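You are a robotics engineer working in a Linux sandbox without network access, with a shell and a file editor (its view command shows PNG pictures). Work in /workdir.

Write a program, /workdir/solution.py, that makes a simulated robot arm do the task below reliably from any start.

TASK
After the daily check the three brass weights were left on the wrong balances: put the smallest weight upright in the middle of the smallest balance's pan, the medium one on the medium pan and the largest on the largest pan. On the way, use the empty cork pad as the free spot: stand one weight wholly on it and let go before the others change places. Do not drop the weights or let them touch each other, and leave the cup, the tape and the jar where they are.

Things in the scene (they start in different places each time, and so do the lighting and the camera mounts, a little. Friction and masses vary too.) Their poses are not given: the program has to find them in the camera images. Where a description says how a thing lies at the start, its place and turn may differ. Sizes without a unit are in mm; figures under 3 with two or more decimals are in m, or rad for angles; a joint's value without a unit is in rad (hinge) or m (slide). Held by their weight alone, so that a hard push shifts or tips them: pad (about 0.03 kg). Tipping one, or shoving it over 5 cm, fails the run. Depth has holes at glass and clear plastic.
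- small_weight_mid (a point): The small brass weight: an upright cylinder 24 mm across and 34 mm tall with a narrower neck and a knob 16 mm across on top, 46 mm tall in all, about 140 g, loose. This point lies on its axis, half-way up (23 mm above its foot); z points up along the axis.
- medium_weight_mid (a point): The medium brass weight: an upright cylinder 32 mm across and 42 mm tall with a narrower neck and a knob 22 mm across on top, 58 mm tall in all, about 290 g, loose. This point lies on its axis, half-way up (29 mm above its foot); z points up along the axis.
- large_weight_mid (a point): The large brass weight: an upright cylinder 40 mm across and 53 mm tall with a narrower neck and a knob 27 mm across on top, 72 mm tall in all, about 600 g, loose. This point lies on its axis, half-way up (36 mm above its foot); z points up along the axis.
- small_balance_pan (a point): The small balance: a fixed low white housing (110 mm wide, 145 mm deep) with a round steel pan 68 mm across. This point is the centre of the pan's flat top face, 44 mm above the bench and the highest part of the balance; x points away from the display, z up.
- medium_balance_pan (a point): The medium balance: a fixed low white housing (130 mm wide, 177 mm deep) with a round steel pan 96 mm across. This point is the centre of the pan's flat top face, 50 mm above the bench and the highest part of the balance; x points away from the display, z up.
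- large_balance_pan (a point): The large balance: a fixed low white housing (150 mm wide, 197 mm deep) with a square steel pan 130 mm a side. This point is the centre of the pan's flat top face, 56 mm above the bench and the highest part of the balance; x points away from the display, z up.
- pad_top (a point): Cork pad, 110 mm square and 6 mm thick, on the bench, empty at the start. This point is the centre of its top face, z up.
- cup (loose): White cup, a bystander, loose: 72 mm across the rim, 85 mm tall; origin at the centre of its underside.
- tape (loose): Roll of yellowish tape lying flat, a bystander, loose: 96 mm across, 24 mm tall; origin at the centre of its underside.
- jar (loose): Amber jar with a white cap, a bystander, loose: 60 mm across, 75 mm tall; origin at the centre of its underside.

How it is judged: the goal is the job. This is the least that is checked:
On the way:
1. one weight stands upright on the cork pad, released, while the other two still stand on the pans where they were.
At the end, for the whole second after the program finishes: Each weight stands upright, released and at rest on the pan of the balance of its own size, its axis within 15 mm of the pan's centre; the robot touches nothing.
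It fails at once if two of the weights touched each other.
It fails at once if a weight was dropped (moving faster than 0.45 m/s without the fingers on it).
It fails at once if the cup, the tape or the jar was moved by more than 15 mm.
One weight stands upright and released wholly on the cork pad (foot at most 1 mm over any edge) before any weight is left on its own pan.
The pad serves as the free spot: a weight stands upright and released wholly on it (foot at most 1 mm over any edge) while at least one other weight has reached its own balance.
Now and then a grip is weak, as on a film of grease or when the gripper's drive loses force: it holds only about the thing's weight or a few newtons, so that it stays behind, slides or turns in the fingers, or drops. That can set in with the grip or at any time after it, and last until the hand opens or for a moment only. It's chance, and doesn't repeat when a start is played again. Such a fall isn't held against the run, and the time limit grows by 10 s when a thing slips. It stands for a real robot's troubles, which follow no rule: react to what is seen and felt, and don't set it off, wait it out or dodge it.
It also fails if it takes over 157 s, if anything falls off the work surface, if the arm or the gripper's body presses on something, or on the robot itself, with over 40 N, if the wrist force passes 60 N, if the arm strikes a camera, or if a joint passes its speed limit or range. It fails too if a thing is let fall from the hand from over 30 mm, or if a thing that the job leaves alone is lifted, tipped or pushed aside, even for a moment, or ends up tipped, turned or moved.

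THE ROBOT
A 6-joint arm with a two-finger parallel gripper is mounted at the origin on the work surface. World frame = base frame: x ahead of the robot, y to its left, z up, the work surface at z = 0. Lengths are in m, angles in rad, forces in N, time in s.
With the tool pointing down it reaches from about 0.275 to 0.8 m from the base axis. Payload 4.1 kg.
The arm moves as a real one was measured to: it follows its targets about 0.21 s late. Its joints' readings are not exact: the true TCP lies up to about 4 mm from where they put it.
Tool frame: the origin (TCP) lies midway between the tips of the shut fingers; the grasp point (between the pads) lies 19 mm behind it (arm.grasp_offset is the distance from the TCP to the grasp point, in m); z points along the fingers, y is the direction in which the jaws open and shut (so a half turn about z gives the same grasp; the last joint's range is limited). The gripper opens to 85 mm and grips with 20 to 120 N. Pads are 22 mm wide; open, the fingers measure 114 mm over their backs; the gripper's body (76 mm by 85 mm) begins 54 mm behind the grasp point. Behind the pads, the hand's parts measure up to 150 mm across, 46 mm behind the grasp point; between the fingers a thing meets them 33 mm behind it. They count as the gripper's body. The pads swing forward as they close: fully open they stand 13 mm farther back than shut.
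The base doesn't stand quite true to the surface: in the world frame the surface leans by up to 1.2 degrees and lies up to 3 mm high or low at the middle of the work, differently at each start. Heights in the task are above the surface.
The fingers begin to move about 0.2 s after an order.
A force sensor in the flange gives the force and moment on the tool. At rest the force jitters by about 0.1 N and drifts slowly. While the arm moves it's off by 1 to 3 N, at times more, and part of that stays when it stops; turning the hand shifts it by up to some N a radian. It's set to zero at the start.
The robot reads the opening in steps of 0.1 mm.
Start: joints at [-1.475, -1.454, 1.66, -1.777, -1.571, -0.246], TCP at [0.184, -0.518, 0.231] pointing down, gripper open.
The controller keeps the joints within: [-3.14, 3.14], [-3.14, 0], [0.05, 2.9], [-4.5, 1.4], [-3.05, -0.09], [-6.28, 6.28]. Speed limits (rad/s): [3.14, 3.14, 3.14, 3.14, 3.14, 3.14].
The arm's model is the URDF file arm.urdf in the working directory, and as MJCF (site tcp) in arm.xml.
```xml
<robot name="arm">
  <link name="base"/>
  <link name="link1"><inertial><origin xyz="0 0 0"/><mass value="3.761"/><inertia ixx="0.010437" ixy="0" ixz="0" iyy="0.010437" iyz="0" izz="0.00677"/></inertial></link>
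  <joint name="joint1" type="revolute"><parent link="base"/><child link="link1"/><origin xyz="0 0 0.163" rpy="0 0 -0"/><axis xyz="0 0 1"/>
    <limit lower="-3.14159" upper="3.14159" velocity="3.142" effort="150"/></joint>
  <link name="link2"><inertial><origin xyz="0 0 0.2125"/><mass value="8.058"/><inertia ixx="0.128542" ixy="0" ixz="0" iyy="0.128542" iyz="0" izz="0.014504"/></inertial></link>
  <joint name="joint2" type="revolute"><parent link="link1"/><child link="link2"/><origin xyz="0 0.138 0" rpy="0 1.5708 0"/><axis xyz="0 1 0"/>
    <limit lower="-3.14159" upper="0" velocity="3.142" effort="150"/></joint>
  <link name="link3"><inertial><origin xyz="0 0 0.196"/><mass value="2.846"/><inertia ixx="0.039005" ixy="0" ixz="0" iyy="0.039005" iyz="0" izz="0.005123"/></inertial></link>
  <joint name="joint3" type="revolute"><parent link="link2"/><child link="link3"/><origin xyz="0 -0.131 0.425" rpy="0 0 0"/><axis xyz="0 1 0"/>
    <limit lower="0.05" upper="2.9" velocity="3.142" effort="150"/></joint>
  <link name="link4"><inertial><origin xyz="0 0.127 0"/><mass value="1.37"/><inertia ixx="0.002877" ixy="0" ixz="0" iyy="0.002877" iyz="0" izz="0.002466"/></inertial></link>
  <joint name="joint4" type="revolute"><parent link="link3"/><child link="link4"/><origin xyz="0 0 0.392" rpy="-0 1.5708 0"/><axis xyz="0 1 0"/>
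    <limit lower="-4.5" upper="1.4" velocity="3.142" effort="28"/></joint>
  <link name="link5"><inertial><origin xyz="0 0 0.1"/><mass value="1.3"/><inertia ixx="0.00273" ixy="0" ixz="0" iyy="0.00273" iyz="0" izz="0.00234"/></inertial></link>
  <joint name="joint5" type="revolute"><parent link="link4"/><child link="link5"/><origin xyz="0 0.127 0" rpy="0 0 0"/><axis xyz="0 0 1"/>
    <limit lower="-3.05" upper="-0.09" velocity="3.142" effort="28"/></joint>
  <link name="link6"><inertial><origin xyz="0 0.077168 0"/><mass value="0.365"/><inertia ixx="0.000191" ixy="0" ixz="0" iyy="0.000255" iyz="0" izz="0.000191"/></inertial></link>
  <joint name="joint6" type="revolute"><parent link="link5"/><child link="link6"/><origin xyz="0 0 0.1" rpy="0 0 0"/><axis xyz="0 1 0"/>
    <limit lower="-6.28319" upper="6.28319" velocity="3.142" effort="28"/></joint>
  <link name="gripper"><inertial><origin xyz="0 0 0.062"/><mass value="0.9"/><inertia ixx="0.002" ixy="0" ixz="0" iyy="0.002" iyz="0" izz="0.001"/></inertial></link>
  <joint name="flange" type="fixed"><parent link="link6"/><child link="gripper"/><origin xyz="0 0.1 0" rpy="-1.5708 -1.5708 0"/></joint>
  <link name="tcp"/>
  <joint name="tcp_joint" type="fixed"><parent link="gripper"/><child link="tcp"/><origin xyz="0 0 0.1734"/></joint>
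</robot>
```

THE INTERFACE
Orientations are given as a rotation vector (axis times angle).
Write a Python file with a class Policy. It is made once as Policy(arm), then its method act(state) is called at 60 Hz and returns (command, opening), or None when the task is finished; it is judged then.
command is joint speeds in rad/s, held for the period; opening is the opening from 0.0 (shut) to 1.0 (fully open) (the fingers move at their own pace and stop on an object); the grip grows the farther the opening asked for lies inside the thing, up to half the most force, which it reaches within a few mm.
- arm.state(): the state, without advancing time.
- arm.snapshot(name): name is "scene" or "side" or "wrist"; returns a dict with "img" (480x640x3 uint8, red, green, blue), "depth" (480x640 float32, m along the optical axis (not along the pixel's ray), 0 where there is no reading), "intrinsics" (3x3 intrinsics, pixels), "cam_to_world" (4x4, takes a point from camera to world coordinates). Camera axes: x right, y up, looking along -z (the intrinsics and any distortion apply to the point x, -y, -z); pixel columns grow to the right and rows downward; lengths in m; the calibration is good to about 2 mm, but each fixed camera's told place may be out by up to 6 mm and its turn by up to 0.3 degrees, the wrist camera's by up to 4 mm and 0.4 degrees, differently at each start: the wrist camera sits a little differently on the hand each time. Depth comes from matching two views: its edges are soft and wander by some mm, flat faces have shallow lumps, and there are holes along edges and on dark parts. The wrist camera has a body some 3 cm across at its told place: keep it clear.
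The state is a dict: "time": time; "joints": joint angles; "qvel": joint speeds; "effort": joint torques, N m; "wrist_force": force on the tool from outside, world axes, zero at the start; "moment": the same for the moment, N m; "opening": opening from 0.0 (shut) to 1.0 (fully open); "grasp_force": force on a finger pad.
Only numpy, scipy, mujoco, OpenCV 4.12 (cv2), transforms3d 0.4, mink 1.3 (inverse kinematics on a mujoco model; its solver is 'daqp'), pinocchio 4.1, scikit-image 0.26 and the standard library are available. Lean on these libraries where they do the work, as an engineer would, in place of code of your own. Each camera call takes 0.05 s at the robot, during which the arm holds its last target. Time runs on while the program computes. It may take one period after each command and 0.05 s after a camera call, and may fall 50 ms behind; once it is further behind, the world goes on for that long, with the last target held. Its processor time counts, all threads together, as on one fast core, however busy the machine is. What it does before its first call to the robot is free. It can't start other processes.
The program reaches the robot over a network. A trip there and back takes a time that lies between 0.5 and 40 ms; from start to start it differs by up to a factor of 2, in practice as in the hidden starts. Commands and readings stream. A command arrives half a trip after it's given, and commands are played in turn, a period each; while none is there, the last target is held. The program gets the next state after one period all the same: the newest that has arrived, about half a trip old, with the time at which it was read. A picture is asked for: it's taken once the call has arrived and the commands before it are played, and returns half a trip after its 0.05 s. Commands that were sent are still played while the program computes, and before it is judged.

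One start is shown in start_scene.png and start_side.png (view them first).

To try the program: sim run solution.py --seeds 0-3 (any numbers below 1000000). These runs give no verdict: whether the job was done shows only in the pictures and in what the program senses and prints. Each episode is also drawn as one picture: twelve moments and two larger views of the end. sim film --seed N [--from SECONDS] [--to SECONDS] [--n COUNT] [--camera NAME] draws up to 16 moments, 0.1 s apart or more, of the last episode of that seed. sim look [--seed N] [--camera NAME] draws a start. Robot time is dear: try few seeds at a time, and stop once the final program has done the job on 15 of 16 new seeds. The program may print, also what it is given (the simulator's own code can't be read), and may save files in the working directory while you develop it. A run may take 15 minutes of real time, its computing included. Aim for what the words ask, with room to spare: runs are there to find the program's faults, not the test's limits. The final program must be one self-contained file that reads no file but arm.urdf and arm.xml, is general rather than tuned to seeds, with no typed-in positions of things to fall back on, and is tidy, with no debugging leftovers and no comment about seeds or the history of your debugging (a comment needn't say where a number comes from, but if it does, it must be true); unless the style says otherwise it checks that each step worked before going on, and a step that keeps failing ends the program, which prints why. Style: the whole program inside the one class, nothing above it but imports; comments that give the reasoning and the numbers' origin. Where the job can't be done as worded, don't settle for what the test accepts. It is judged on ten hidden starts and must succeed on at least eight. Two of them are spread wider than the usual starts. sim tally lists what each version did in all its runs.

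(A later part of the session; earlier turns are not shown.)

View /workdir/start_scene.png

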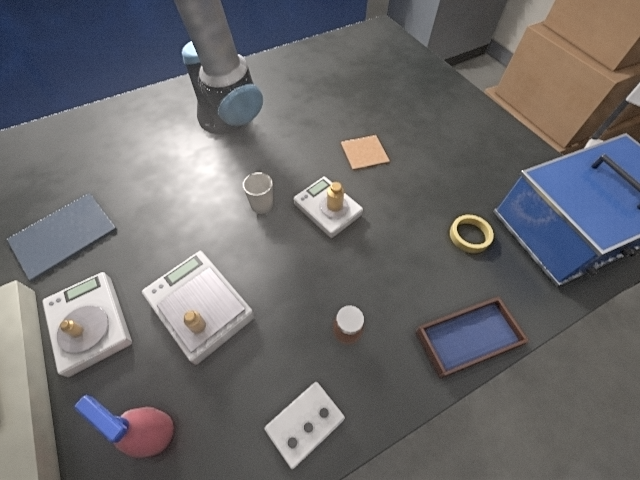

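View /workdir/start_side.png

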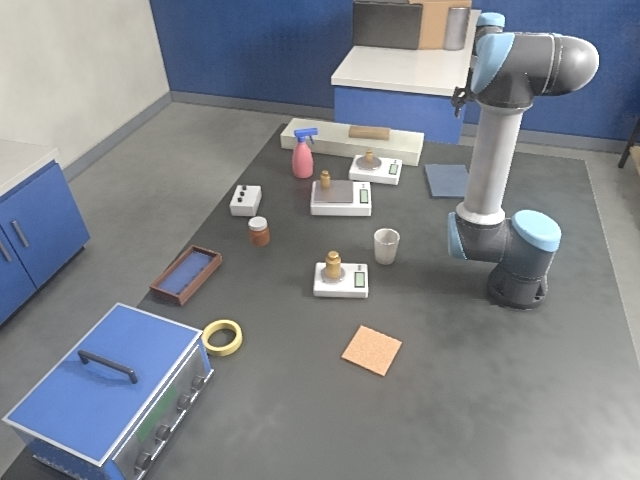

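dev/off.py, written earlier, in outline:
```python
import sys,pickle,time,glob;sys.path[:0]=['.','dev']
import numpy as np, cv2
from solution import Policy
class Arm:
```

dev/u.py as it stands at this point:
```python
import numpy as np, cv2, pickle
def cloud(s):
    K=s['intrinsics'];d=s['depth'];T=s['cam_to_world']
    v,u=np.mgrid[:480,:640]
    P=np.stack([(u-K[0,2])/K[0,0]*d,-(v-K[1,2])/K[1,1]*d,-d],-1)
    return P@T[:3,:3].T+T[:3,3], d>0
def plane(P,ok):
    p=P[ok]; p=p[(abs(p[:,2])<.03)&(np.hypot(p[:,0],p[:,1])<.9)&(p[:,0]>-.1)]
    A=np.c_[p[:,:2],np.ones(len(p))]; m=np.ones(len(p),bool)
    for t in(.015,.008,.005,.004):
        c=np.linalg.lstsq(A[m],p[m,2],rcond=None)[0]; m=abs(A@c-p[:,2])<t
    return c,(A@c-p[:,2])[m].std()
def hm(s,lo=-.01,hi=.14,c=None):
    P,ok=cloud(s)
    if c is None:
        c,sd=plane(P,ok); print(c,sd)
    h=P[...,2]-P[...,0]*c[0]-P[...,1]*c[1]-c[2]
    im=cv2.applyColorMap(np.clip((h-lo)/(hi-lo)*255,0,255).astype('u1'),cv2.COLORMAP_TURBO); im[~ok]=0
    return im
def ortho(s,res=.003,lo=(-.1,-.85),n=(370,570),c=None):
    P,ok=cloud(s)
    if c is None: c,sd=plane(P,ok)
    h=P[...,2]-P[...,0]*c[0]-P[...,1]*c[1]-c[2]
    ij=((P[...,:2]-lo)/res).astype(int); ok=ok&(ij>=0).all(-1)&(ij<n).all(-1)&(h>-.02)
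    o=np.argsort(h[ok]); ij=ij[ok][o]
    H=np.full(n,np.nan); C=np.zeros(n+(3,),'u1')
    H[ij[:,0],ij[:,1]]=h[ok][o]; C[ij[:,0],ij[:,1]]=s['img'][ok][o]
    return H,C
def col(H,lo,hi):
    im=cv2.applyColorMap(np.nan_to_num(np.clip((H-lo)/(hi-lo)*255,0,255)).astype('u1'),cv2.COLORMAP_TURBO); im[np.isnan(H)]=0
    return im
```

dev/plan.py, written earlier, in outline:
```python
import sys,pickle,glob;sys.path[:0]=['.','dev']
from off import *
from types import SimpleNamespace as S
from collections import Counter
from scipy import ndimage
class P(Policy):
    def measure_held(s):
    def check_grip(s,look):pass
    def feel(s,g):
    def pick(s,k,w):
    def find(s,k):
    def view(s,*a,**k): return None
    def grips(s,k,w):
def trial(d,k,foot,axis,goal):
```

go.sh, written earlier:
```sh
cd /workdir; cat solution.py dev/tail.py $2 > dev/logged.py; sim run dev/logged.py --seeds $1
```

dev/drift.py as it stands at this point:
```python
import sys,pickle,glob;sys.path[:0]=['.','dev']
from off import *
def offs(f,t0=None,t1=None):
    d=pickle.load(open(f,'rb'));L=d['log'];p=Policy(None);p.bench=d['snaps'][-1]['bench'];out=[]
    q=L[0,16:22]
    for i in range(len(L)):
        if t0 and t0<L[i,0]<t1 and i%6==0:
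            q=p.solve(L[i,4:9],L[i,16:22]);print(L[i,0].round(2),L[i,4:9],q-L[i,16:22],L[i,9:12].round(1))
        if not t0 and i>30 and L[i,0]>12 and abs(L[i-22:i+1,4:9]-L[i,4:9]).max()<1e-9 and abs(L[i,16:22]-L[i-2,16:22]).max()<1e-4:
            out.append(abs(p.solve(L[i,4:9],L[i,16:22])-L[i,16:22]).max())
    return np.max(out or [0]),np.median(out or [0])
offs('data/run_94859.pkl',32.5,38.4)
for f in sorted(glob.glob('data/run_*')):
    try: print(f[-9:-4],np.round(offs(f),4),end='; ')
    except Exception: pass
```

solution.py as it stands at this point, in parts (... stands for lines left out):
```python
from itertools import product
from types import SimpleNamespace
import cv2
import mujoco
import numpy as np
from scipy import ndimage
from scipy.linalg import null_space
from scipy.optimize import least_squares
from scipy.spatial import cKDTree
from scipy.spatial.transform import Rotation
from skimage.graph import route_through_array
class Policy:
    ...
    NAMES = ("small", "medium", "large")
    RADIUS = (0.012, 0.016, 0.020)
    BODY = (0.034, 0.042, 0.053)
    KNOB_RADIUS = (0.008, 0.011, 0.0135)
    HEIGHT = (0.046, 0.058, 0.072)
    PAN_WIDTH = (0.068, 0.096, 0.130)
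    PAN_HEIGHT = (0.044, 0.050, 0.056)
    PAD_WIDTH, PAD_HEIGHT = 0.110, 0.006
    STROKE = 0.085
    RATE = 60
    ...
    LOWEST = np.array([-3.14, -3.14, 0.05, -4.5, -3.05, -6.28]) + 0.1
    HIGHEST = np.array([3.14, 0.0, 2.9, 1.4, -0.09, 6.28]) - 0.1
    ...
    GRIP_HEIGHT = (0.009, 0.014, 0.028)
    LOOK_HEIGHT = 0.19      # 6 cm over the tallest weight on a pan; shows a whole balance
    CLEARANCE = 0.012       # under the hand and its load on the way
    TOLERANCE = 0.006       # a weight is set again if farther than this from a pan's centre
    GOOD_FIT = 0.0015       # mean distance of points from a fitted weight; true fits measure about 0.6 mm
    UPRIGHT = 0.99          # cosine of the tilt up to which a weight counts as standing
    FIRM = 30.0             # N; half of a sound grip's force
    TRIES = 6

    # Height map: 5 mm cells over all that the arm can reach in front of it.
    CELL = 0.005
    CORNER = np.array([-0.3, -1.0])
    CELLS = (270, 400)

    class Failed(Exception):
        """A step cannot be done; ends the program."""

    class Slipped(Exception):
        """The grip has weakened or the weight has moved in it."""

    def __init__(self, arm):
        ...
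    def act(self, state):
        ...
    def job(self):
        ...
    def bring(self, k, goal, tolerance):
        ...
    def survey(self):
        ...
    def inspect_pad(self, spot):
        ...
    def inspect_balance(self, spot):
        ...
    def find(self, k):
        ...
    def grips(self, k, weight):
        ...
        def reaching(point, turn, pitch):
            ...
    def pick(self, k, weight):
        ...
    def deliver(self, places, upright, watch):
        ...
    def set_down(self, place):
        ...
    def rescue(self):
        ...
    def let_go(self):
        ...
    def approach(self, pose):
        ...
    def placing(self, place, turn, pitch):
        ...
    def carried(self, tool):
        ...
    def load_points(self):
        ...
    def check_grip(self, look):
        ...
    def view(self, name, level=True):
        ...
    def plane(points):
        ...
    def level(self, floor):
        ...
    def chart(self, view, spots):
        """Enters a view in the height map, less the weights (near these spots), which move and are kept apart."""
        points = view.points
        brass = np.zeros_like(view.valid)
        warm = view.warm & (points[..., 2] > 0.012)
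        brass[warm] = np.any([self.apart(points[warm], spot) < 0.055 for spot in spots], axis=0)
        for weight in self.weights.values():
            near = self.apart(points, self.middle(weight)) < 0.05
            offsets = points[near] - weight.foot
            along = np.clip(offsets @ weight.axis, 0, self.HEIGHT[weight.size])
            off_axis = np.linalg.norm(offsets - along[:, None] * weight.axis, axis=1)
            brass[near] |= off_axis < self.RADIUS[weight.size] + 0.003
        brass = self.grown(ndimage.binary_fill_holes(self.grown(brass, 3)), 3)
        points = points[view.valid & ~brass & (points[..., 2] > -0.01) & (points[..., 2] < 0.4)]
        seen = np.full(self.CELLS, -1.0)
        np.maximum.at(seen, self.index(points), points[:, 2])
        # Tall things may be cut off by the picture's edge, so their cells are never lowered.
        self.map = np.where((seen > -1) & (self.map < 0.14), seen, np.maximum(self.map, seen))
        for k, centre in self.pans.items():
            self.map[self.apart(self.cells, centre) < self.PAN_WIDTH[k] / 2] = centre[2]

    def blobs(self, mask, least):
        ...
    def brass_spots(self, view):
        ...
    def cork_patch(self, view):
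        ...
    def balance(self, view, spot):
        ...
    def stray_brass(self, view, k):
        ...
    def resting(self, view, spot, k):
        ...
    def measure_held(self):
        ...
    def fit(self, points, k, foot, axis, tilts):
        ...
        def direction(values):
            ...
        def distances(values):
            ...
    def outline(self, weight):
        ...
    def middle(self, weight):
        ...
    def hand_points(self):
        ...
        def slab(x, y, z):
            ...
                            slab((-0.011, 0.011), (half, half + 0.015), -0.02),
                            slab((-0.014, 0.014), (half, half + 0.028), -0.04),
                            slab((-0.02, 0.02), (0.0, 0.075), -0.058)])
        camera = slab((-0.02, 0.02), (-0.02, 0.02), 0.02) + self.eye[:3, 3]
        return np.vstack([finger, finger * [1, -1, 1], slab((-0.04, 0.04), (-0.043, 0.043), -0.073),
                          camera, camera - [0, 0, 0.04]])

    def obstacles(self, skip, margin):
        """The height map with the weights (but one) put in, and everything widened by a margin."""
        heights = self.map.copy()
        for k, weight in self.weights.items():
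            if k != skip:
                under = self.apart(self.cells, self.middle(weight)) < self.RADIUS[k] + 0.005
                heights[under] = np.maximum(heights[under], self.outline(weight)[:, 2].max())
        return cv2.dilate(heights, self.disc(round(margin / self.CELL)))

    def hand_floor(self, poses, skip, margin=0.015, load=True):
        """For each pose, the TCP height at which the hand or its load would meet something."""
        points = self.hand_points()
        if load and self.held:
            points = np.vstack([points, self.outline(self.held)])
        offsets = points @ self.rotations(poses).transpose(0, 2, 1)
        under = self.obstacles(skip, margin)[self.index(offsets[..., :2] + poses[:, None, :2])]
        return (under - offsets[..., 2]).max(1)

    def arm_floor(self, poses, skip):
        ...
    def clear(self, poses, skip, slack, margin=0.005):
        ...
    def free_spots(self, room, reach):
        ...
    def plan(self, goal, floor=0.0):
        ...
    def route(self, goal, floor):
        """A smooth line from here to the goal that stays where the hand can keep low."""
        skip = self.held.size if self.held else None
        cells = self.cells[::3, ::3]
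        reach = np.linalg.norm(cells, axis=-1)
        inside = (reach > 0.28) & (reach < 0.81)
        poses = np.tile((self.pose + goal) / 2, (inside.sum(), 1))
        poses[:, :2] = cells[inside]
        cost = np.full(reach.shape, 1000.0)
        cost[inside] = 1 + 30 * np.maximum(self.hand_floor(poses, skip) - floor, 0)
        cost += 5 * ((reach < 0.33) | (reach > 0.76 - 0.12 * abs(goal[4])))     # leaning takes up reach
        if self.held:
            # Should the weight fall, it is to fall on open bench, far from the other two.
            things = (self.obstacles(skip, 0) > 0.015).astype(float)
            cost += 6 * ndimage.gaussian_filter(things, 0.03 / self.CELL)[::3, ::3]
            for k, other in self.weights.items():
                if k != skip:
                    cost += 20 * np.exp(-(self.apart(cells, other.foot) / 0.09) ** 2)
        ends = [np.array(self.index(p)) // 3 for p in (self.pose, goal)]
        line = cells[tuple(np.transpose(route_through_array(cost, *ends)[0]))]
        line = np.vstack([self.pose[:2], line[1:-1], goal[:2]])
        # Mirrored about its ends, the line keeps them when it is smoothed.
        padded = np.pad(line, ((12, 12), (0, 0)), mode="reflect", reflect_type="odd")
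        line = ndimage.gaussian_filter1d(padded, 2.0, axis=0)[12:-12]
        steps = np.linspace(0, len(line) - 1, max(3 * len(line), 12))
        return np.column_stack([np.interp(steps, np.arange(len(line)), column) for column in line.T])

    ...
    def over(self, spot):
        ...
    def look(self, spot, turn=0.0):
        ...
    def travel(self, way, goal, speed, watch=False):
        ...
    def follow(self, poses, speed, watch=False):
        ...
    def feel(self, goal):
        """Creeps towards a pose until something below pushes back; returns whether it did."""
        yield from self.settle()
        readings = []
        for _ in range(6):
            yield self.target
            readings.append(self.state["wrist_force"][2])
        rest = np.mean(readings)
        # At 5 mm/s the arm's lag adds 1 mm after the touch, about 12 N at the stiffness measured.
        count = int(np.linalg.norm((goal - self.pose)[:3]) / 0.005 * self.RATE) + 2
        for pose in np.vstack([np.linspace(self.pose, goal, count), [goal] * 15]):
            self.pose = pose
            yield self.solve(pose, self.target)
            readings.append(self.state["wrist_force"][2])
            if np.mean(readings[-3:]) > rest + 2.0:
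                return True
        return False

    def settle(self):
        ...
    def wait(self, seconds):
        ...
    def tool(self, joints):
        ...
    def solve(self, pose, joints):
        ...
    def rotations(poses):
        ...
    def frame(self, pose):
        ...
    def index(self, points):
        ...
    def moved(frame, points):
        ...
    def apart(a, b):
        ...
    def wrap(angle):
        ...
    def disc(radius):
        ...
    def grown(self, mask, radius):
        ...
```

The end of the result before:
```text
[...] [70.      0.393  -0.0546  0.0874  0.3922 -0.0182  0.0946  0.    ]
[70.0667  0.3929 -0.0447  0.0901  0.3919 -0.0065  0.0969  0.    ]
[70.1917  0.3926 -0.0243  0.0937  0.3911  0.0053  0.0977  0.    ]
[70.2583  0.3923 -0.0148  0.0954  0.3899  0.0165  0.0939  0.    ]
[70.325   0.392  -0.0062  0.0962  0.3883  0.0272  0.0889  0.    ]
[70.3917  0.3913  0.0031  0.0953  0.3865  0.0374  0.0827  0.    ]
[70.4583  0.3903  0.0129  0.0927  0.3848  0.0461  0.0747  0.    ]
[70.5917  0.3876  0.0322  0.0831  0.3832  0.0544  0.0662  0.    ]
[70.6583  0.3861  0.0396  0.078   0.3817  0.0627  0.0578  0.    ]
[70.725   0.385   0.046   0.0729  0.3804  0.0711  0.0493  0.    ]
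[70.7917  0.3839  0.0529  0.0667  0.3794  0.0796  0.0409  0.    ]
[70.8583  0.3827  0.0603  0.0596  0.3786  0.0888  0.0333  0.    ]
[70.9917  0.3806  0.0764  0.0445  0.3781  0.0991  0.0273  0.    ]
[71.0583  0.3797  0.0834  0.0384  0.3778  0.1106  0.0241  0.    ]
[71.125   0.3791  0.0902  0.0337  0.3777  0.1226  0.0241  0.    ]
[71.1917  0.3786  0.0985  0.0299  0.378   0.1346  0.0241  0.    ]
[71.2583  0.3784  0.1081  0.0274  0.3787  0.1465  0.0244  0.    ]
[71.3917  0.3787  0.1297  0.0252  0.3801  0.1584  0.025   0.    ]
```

```bash
cd /workdir; python3 - <<'E'
s=open('solution.py').read()
def between(a,b,new):
    global s
    i=s.index(a); j=s.index(b,i); s=s[:i]+new+s[j:]
def rep(a,b,n=1):
    global s
    assert s.count(a)==n,(a,s.count(a))
    s=s.replace(a,b)
rep("    CELLS = (270, 400)\n","    CELLS = (270, 400)\n    TALL = 0.064            # over the highest pan and its noise, under the jar and the cup\n")
between("        # Tall things may be cut off","        for k, centre in self.pans.items():",'''        # One view can miss a thin rim or a top beyond the picture's edge, so tall cells are
        # never lowered, except near a weight, where they are the smear of its soft edges.
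        smear = np.any([self.apart(self.cells, spot) < 0.08 for spot in spots], axis=0) & (self.map < 0.14)
        replace = (seen > -1) & ((self.map < self.TALL) | smear)
        self.map = np.where(replace, seen, np.maximum(self.map, seen))
''')
between("    def obstacles(","    def hand_floor(",'''    def obstacles(self, skip, margin):
        """The height map with the weights (but one) put in, and everything widened by a margin."""
        # Depth shows the cup's thin rim patchy and, as measured, 5 to 15 mm too low.
        # So whatever is tall counts as 20 mm taller, and gets up to twice the margin.
        tall = np.where(self.map > self.TALL, self.map + 0.02, -1.0)
        heights = np.maximum(self.map, cv2.dilate(tall, self.disc(round(min(margin, 0.02) / self.CELL))))
        for k, weight in self.weights.items():
            if k != skip:
                under = self.apart(self.cells, self.middle(weight)) < self.RADIUS[k] + 0.005
                heights[under] = np.maximum(heights[under], self.outline(weight)[:, 2].max())
        return cv2.dilate(heights, self.disc(round(margin / self.CELL)))

''')
rep('''            # Should the weight fall, it is to fall on open bench, far from the other two.
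            things = (self.obstacles(skip, 0) > 0.015).astype(float)
''','''            # Should the weight fall, it is to fall on open bench, far from the other
            # two and from the tall things, which are loose.
            things = (self.obstacles(skip, 0) > 0.015) + 3.0 * self.grown(self.map > self.TALL, 4)
''')
open('solution.py','w').write(s)
E
bash dev/go.sh 20,27,204,205 | grep -v -E "printed|drawn|stands on"; sim tally | tail -1
cat > dev/cup.py <<'E'
import sys,pickle,glob;sys.path[:0]=['.','dev']
from off import *
from u import col
from types import SimpleNamespace as S
ims=[]
for f in sorted(glob.glob('data/run_*')):
    d=pickle.load(open(f,'rb'));L=d['log'];p=Policy(None);p.eye=d['snaps'][-1]['eye']
    m=(d['map']>.06)&(p.apart(p.cells,(.35,.02))<.12)&(d['map']<.1)
    b=p.blobs(p.grown(m,3),10)[0]&m;c=np.median(p.cells[b],0);c=np.array(cv2.minEnclosingCircle(p.cells[b&(p.apart(p.cells,c)<.05)].astype('f4'))[0])
    best=(1,0)
    for r in L[::2]:
        p.opening=r[12]/85;p.state={'opening':r[12]/85};pts=p.hand_points()
        if r[15]:
            k=int(np.argmin(abs(np.array(p.RADIUS)*2000-r[12])));pts=np.vstack([pts,p.outline(S(size=k,foot=np.array([0,0,p.GRIP_HEIGHT[k]]),axis=np.array([0,0,-1.])))])
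        p.bench=d['snaps'][-1]['bench'];w=p.moved(p.tool(r[16:22]),pts)
        g=np.hypot(np.maximum(p.apart(w,c)-.036,0),np.maximum(w[:,2]-.085,0)).min();best=min(best,(g,r[0]))
    print(f,'cup',c,'closest mm %.0f at %.1f'%(best[0]*1e3,best[1]))
    im=cv2.resize(col(d['map'],0,.15),None,fx=3,fy=3,interpolation=0)[280:740,200:1050].copy()
    for r in L[::2]: cv2.circle(im,(int((r[2]+1)*600-200),int((r[1]+.3)*600-280)),1,(255,255,255) if r[15] else (0,0,255),-1)
    ims.append(im)
cv2.imwrite('m.png',np.vstack([np.hstack(ims[:2]),np.hstack(ims[2:4])]))
E
python3 dev/cup.py
```

View /workdir/m.png

```text
seed 20: ran (80.83 s, 2.02 s of it while the program computed)
  peaks (forces smoothed over 0.04 s; joint_speed as a share of its limit): {'wrist_N': 15.5, 'joint_speed': 0.47}
    key 92497
    10.4 survey {1: [0.681, -0.221, 0.05], 2: [0.547, 0.023, 0.056], 0: [0.422, 0.331, 0.044]} [ 0.4125 -0.3594  0.006 ] eye [ 0.0704  0.0049 -0.1426]
    25.8 BROUGHT 0 off mm 0.5 z 5.9
    31.2 slip at [0.5237 0.0107 0.0698 0.     0.    ] gf 21.6 op 31.1
    The medium weight is not held well (the grip's force fell); taking it anew.
    31.4 held [0.0003 0.0003 0.0139] [ 0.0009  0.0003 -1.    ] 0.0005 low 0.056 gf 21.1
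    45.3 BROUGHT 1 off mm 0.9 z 49.9
    60.3 BROUGHT 2 off mm 0.8 z 56.0
    79.4 BROUGHT 0 off mm 0.9 z 43.7
    Done.
    79.4 end; max depth change without alarm 0.001
seed 27: ran (73.12 s, 1.75 s of it while the program computed)
  peaks (forces smoothed over 0.04 s; joint_speed as a share of its limit): {'wrist_N': 15.12, 'joint_speed': 0.47}
    key 93101
    10.8 survey {1: [0.514, -0.283, 0.05], 0: [0.494, 0.061, 0.044], 2: [0.478, 0.489, 0.056]} [ 0.5112 -0.1158  0.006 ] eye [ 0.0707  0.0017 -0.1426]
    27.2 BROUGHT 1 off mm 1.7 z 6.1
    41.4 BROUGHT 2 off mm 1.1 z 56.3
    58.9 BROUGHT 0 off mm 1.6 z 43.9
    71.8 BROUGHT 1 off mm 1.9 z 50.2
    Done.
    71.8 end; max depth change without alarm 0.001
seed 204: ran (71.23 s, 1.82 s of it while the program computed)
  peaks (forces smoothed over 0.04 s; joint_speed as a share of its limit): {'wrist_N': 23.28, 'joint_speed': 0.47}
    key 92958
    10.4 survey {0: [0.547, -0.432, 0.044], 2: [0.576, 0.162, 0.056], 1: [0.332, 0.301, 0.05]} [ 0.4499 -0.0326  0.006 ] eye [ 0.071   0.0054 -0.1426]
    24.2 BROUGHT 0 off mm 0.4 z 5.8
    37.9 BROUGHT 1 off mm 1.1 z 50.2
    55.1 BROUGHT 2 off mm 0.7 z 56.3
    69.9 BROUGHT 0 off mm 0.4 z 44.0
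    Done.
    69.9 end; max depth change without alarm 0.001
seed 205: ran (74.08 s, 1.88 s of it while the program computed)
  peaks (forces smoothed over 0.04 s; joint_speed as a share of its limit): {'wrist_N': 11.7, 'joint_speed': 0.48}
    key 91384
    10.3 survey {2: [0.561, -0.447, 0.056], 0: [0.542, 0.111, 0.044], 1: [0.542, 0.347, 0.05]} [ 0.6901 -0.1409  0.006 ] eye [ 0.0672  0.0064 -0.1426]
    26.0 BROUGHT 1 off mm 0.7 z 5.8
    41.6 BROUGHT 2 off mm 1.9 z 55.9
    56.5 BROUGHT 0 off mm 0.5 z 43.7
    72.7 BROUGHT 1 off mm 0.2 z 50.0
    Done.
    72.7 end; max depth change without alarm 0.001
4 run
The program as it stands hasn't run.
data/run_91384.pkl cup [ 0.3925 -0.0175] closest mm 63 at 33.7
data/run_92497.pkl cup [ 0.3375 -0.0075] closest mm 125 at 36.1
data/run_92958.pkl cup [0.3344 0.0163] closest mm 42 at 17.6
data/run_93101.pkl cup [0.3165 0.0062] closest mm 115 at 57.1
```

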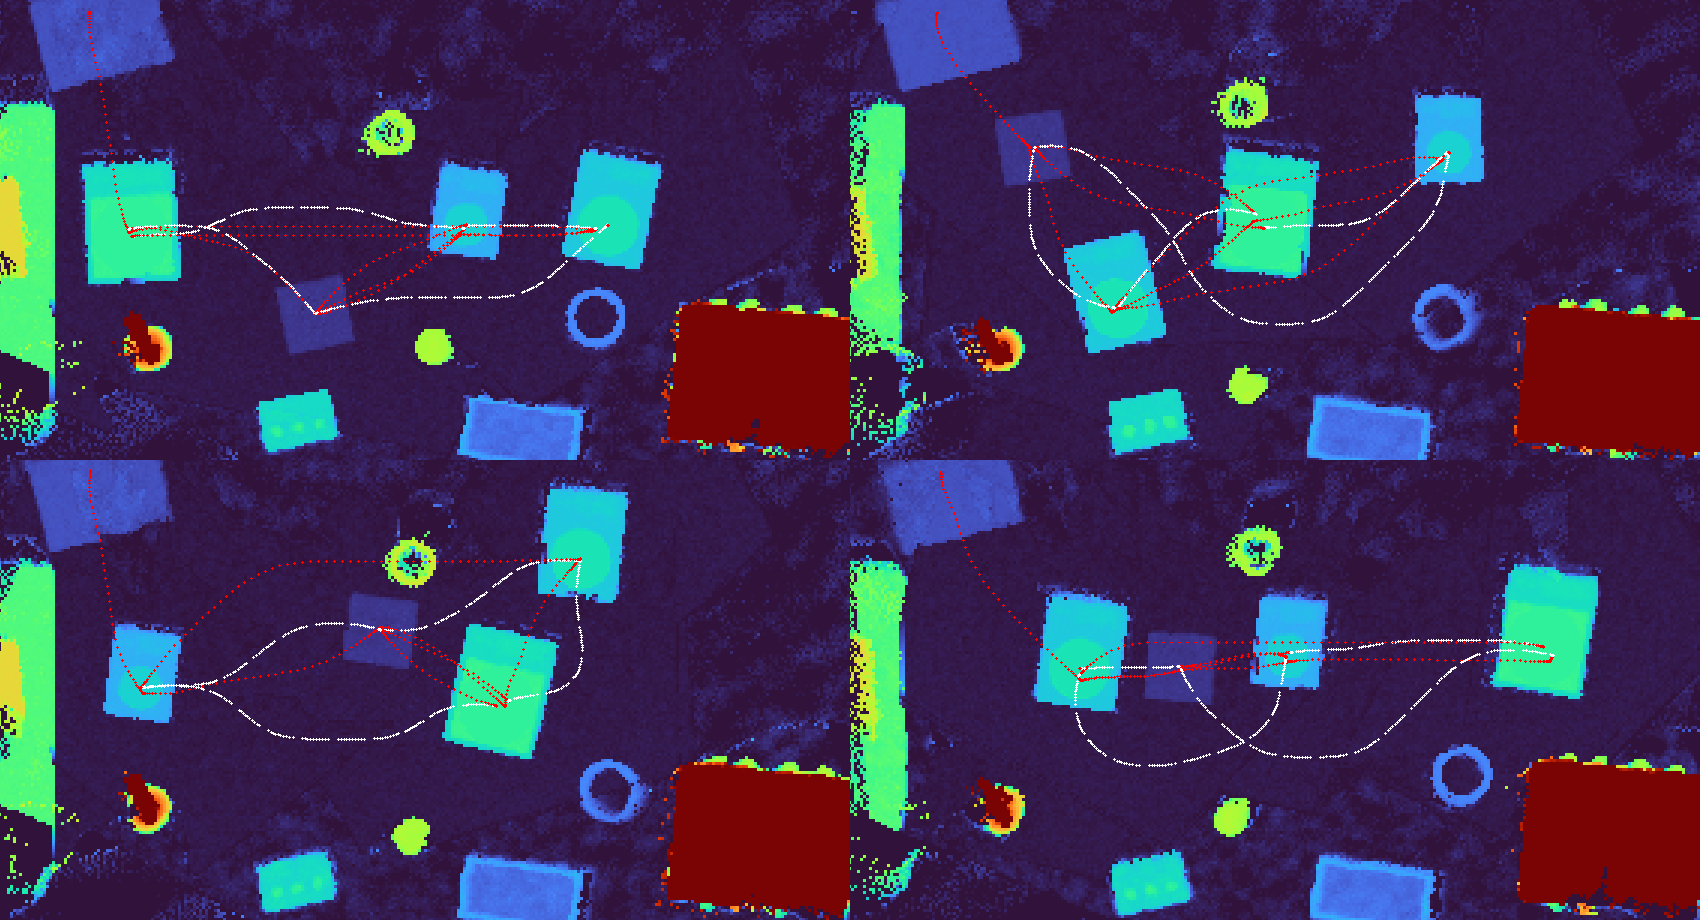

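```bash
cd /workdir; sim tally | grep "version 16"; export OMP_NUM_THREADS=1 OPENBLAS_NUM_THREADS=1; python3 - <<'E' | grep -v "weight stands"
import sys;sys.path[:0]=['.','dev']
from plan import *
d=pickle.load(open('data/run_92958.pkl','rb'));L=d['log'];F=np.linalg.norm(L[:,9:12],axis=1);i=F.argmax()
for r in L[i-12:i+8:3]: print(r[[0,1,2,3,9,10,11,12,13,15]].round(3))
for f,c in (('92958',(.3344,.0163)),('93101',(.3165,.0062)),('91384',(.3925,-.0175))):
    d=pickle.load(open(f'data/run_{f}.pkl','rb'))
    for dist in(.1,.11,.12):
        out=[]
        for a in np.radians([-100,-85,-70,-55,-40]):
            g=np.r_[c+dist*np.array([np.cos(a),np.sin(a)]),.006]
            out.append((trial(d,0,d['pans'][0],np.array([0,0,1.]),g)[0][:8],trial(d,0,g,np.array([0,0,1.]),d['pans'][0])[0][:8]))
        print(f,dist,out)
E
python3 dev/plan.py | grep -v "weight stands"| head -5
```

```text
version 16, dev/logged.py: 4 runs, on seeds 20,27,204-205; peak wrist force 23 N, highest fall 0 mm, largest shift of a thing to be left alone 0 mm
[22.017  0.45  -0.033  0.016  0.507  0.281 -1.049 22.107 58.76   1.   ]
[22.125  0.45  -0.033  0.015 -5.561  1.933 14.447 22.107 60.427  1.   ]
[22.175  0.45  -0.033  0.015 -6.835  2.651 17.991 22.107 60.873  1.   ]
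[22.225  0.45  -0.033  0.015 -8.308  2.728 20.933 22.107 61.148  1.   ]
[22.275  0.45  -0.033  0.015 -9.301  3.202 22.554 22.107 61.352  1.   ]
[22.325  0.45  -0.033  0.015 -2.688  0.868 11.236 22.769 36.931  1.   ]
[22.375  0.45  -0.033  0.015  0.679 -0.195  0.109 29.255  0.     1.   ]
92958 0.1 [('ok1', 'ok1'), ('ok1', 'ok1'), ('ok1', 'ok1'), ('ok1', 'ok1'), ('ok1', 'ok1')]
92958 0.11 [('ok1', 'ok1'), ('ok1', 'ok1'), ('ok1', 'ok1'), ('ok1', 'ok1'), ('ok1', 'ok1')]
92958 0.12 [('ok1', 'ok1'), ('ok1', 'ok1'), ('ok1', 'ok1'), ('ok1', 'ok1'), ('ok1', 'ok1')]
93101 0.1 [('ok1', 'ok1'), ('ok1', 'ok1'), ('ok1', 'ok1'), ('ok1', 'ok1'), ('ok1', 'ok1')]
93101 0.11 [('ok1', 'ok1'), ('ok1', 'ok1'), ('ok1', 'ok1'), ('ok1', 'ok1'), ('ok1', 'ok1')]
93101 0.12 [('ok1', 'ok1'), ('ok1', 'ok1'), ('ok1', 'ok1'), ('ok1', 'ok1'), ('ok1', 'ok1')]
91384 0.1 [('ok1', 'ok1'), ('ok1', 'ok1'), ('ok1', 'ok1'), ('ok1', 'ok1'), ('ok1', 'ok1')]
91384 0.11 [('ok1', 'ok1'), ('ok1', 'ok1'), ('ok1', 'ok1'), ('ok1', 'ok1'), ('ok1', 'ok1')]
91384 0.12 [('ok1', 'ok1'), ('ok1', 'ok1'), ('ok1', 'ok1'), ('ok1', 'ok1'), ('ok1', 'ok1')]
Counter({'ok1': 40, 'ok2': 14, 'there is no room to take the': 2}) vmax 2.2869738904503656 tmax 30.433333333333334
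('91384', np.int64(2), array([0.425, 0.042, 0.   ]), 0.43, 2.32, 'there is no room to take the', 0.2, 0, [0])
('92497', np.int64(1), array([ 0.377, -0.076,  0.   ]), 0.38, -2.48, 'there is no room to take the', 0.2, 0, [0])
('92958', np.int64(0), array([ 0.357, -0.094,  0.   ]), 0.37, -2.29, 'ok1', 13.2, np.float64(2.221341354077473), [0, 1])
('92958', np.int64(0), array([ 0.375, -0.341,  0.   ]), 0.51, 2.69, 'ok1', 12.466666666666667, np.float64(2.2869738904503656), [0, 1])
```

```bash
cd /workdir; sed -i "s/after the touch, about 12 N at the stiffness measured\./after the touch, which measures up to about 25 N./" solution.py; grep -n "after the touch" solution.py; awk 'length>120{print FILENAME": "FNR": "length}' solution.py; md5sum solution.py; (sim run solution.py --seeds 300-307; sim run solution.py --seeds 308-315) | grep -v -E "printed|drawn"; sim tally | tail -1;  python3 - <<'E'
import cv2,glob,numpy as np
t=[]
for s in range(300,316):
    im=cv2.imread(sorted(glob.glob(f'pics/film_*_{s}.png'))[-1])
    r=cv2.resize(im[450:675,900:],(500,375),interpolation=cv2.INTER_CUBIC);cv2.putText(r,str(s),(5,55),0,.8,(0,255,255),2);t.append(r)
cv2.imwrite('m.png',np.vstack([np.hstack(t[i:i+4]) for i in(0,4,8,12)]))
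E
```

View /workdir/m.png

```text
862:        # At 5 mm/s the arm's lag adds 1 mm after the touch, which measures up to about 25 N.
b969b4bcb701ece3bfec51370831b641  solution.py
seed 300: ran (74.85 s, 1.8 s of it while the program computed)
  peaks (forces smoothed over 0.04 s; joint_speed as a share of its limit): {'wrist_N': 12.61, 'joint_speed': 0.47}
    The medium weight stands on the pad, 1.2 mm from the centre.
    The large weight stands on its pan, 1.1 mm from the centre.
    The small weight stands on its pan, 0.9 mm from the centre.
    The medium weight stands on its pan, 0.9 mm from the centre.
    Done.
seed 301: ran (72.46 s, 1.78 s of it while the program computed)
  peaks (forces smoothed over 0.04 s; joint_speed as a share of its limit): {'wrist_N': 9.67, 'joint_speed': 0.48}
    The medium weight stands on the pad, 0.6 mm from the centre.
    The large weight stands on its pan, 0.3 mm from the centre.
    The small weight stands on its pan, 1.0 mm from the centre.
    The medium weight stands on its pan, 1.5 mm from the centre.
    Done.
seed 302: ran (72.88 s, 1.98 s of it while the program computed)
  peaks (forces smoothed over 0.04 s; joint_speed as a share of its limit): {'wrist_N': 16.62, 'joint_speed': 0.47}
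    The large weight stands on the pad, 1.5 mm from the centre.
    The small weight stands on its pan, 1.9 mm from the centre.
    The medium weight stands on its pan, 1.0 mm from the centre.
    The large weight stands on its pan, 0.3 mm from the centre.
    Done.
seed 303: ran (78.9 s, 1.88 s of it while the program computed)
  peaks (forces smoothed over 0.04 s; joint_speed as a share of its limit): {'wrist_N': 9.6, 'joint_speed': 0.47}
    The medium weight is not held well (the grip's force fell); taking it anew.
    The medium weight stands on the pad, 1.3 mm from the centre.
    The large weight stands on its pan, 0.7 mm from the centre.
    The small weight stands on its pan, 0.6 mm from the centre.
    The medium weight stands on its pan, 0.6 mm from the centre.
    Done.
seed 304: ran (74.77 s, 2.02 s of it while the program computed)
  peaks (forces smoothed over 0.04 s; joint_speed as a share of its limit): {'wrist_N': 15.04, 'joint_speed': 0.47}
    The large weight stands on the pad, 0.9 mm from the centre.
    The small weight stands on its pan, 1.0 mm from the centre.
    The medium weight stands on its pan, 0.6 mm from the centre.
    The large weight stands on its pan, 0.9 mm from the centre.
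    Done.
seed 305: ran (82.53 s, 1.86 s of it while the program computed)
  peaks (forces smoothed over 0.04 s; joint_speed as a share of its limit): {'wrist_N': 14.64, 'joint_speed': 0.47}
    The large weight is not held well (it moved between the fingers); taking it anew.
    The large weight stands on the pad, 0.3 mm from the centre.
    The small weight stands on its pan, 1.5 mm from the centre.
    The medium weight stands on its pan, 0.7 mm from the centre.
    The large weight stands on its pan, 1.7 mm from the centre.
    Done.
seed 306: ran (74.43 s, 1.82 s of it while the program computed)
  peaks (forces smoothed over 0.04 s; joint_speed as a share of its limit): {'wrist_N': 12.2, 'joint_speed': 0.48}
    The small weight stands on the pad, 1.7 mm from the centre.
    The medium weight stands on its pan, 1.3 mm from the centre.
    The large weight stands on its pan, 0.1 mm from the centre.
    The small weight stands on its pan, 0.8 mm from the centre.
    Done.
seed 307: ran (75.06 s, 2.0 s of it while the program computed)
  peaks (forces smoothed over 0.04 s; joint_speed as a share of its limit): {'wrist_N': 14.5, 'joint_speed': 0.47}
    The medium weight stands on the pad, 0.5 mm from the centre.
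    The large weight stands on its pan, 0.9 mm from the centre.
    The small weight stands on its pan, 1.4 mm from the centre.
    The medium weight stands on its pan, 0.6 mm from the centre.
    Done.
8 run
seed 308: ran (77.72 s, 1.91 s of it while the program computed)
  peaks (forces smoothed over 0.04 s; joint_speed as a share of its limit): {'wrist_N': 15.77, 'joint_speed': 0.47}
    The small weight is not held well (the grip's force fell); taking it anew.
    The small weight stands on the pad, 1.6 mm from the centre.
    The medium weight stands on its pan, 0.9 mm from the centre.
    The large weight stands on its pan, 0.8 mm from the centre.
    The small weight stands on its pan, 0.5 mm from the centre.
    Done.
seed 309: ran (71.23 s, 1.72 s of it while the program computed)
  peaks (forces smoothed over 0.04 s; joint_speed as a share of its limit): {'wrist_N': 10.53, 'joint_speed': 0.48}
    The large weight stands on the pad, 1.7 mm from the centre.
    The small weight stands on its pan, 0.5 mm from the centre.
    The medium weight stands on its pan, 0.7 mm from the centre.
    The large weight stands on its pan, 1.3 mm from the centre.
    Done.
seed 310: ran (77.62 s, 1.97 s of it while the program computed)
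  peaks (forces smoothed over 0.04 s; joint_speed as a share of its limit): {'wrist_N': 11.08, 'joint_speed': 0.47}
    The large weight stands on the pad, 1.6 mm from the centre.
    The small weight stands on its pan, 0.5 mm from the centre.
    The medium weight stands on its pan, 1.1 mm from the centre.
    The large weight stands on its pan, 0.2 mm from the centre.
    Done.
seed 311: ran (71.68 s, 1.88 s of it while the program computed)
  peaks (forces smoothed over 0.04 s; joint_speed as a share of its limit): {'wrist_N': 12.34, 'joint_speed': 0.48}
    The large weight stands on the pad, 1.3 mm from the centre.
    The small weight stands on its pan, 0.8 mm from the centre.
    The medium weight stands on its pan, 0.6 mm from the centre.
    The large weight stands on its pan, 1.2 mm from the centre.
    Done.
seed 312: ran (101.6 s, 2.43 s of it while the program computed)
  peaks (forces smoothed over 0.04 s; joint_speed as a share of its limit): {'wrist_N': 15.19, 'joint_speed': 0.47}
    The small weight stands on the pad, 2.0 mm from the centre.
    The medium weight stands on its pan, 1.6 mm from the centre.
    The large weight is not held well (it moved between the fingers); taking it anew.
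    The large weight is not held well (it moved between the fingers); taking it anew.
    The large weight stands on its pan, 0.7 mm from the centre.
    The small weight stands on its pan, 1.3 mm from the centre.
    Done.
seed 313: ran (73.65 s, 1.86 s of it while the program computed)
  peaks (forces smoothed over 0.04 s; joint_speed as a share of its limit): {'wrist_N': 19.78, 'joint_speed': 0.48}
    The small weight stands on the pad, 0.6 mm from the centre.
    The medium weight stands on its pan, 0.4 mm from the centre.
    The large weight stands on its pan, 0.5 mm from the centre.
    The small weight stands on its pan, 0.4 mm from the centre.
    Done.
seed 314: ran (79.26 s, 1.79 s of it while the program computed)
  peaks (forces smoothed over 0.04 s; joint_speed as a share of its limit): {'wrist_N': 19.52, 'joint_speed': 0.5}
    The small weight stands on the pad, 1.4 mm from the centre.
    The medium weight stands on its pan, 0.9 mm from the centre.
    The large weight stands on its pan, 0.7 mm from the centre.
    The small weight is not held well (the grip's force fell); taking it anew.
    The small weight stands on its pan, 0.9 mm from the centre.
    Done.
seed 315: ran (68.7 s, 1.97 s of it while the program computed)
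  peaks (forces smoothed over 0.04 s; joint_speed as a share of its limit): {'wrist_N': 11.29, 'joint_speed': 0.47}
    The large weight stands on the pad, 0.2 mm from the centre.
    The small weight stands on its pan, 0.7 mm from the centre.
    The medium weight stands on its pan, 0.3 mm from the centre.
    The large weight stands on its pan, 0.3 mm from the centre.
    Done.
8 run
version 17, solution.py as it stands: 16 runs, on seeds 300-315; peak wrist force 20 N, highest fall 0 mm, largest shift of a thing to be left alone 0 mm
```

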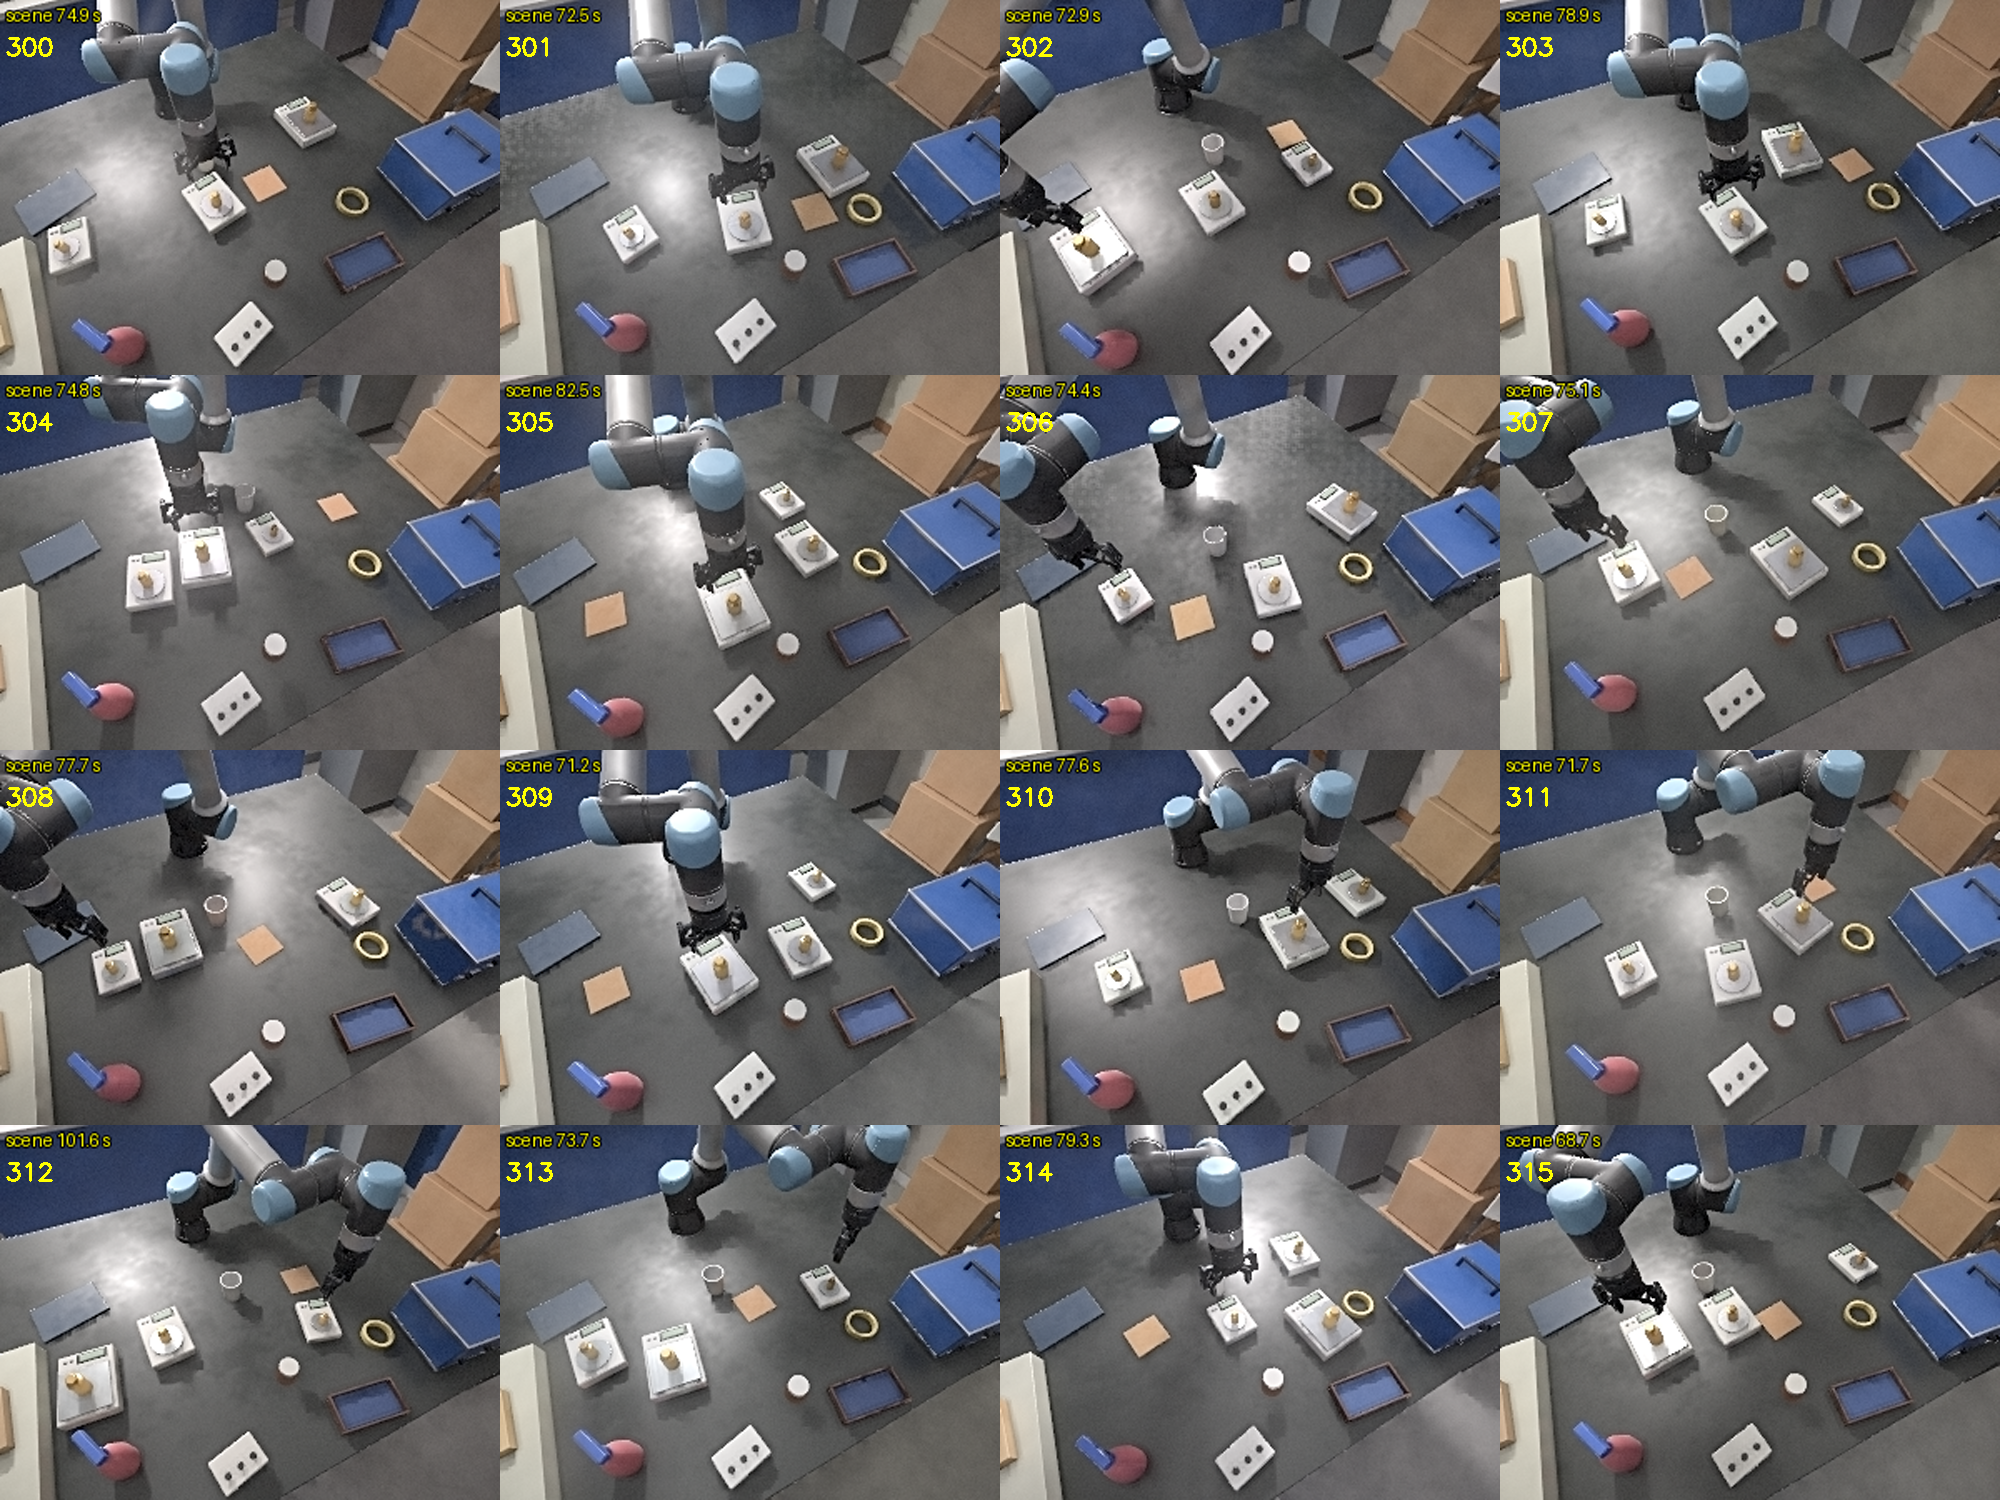

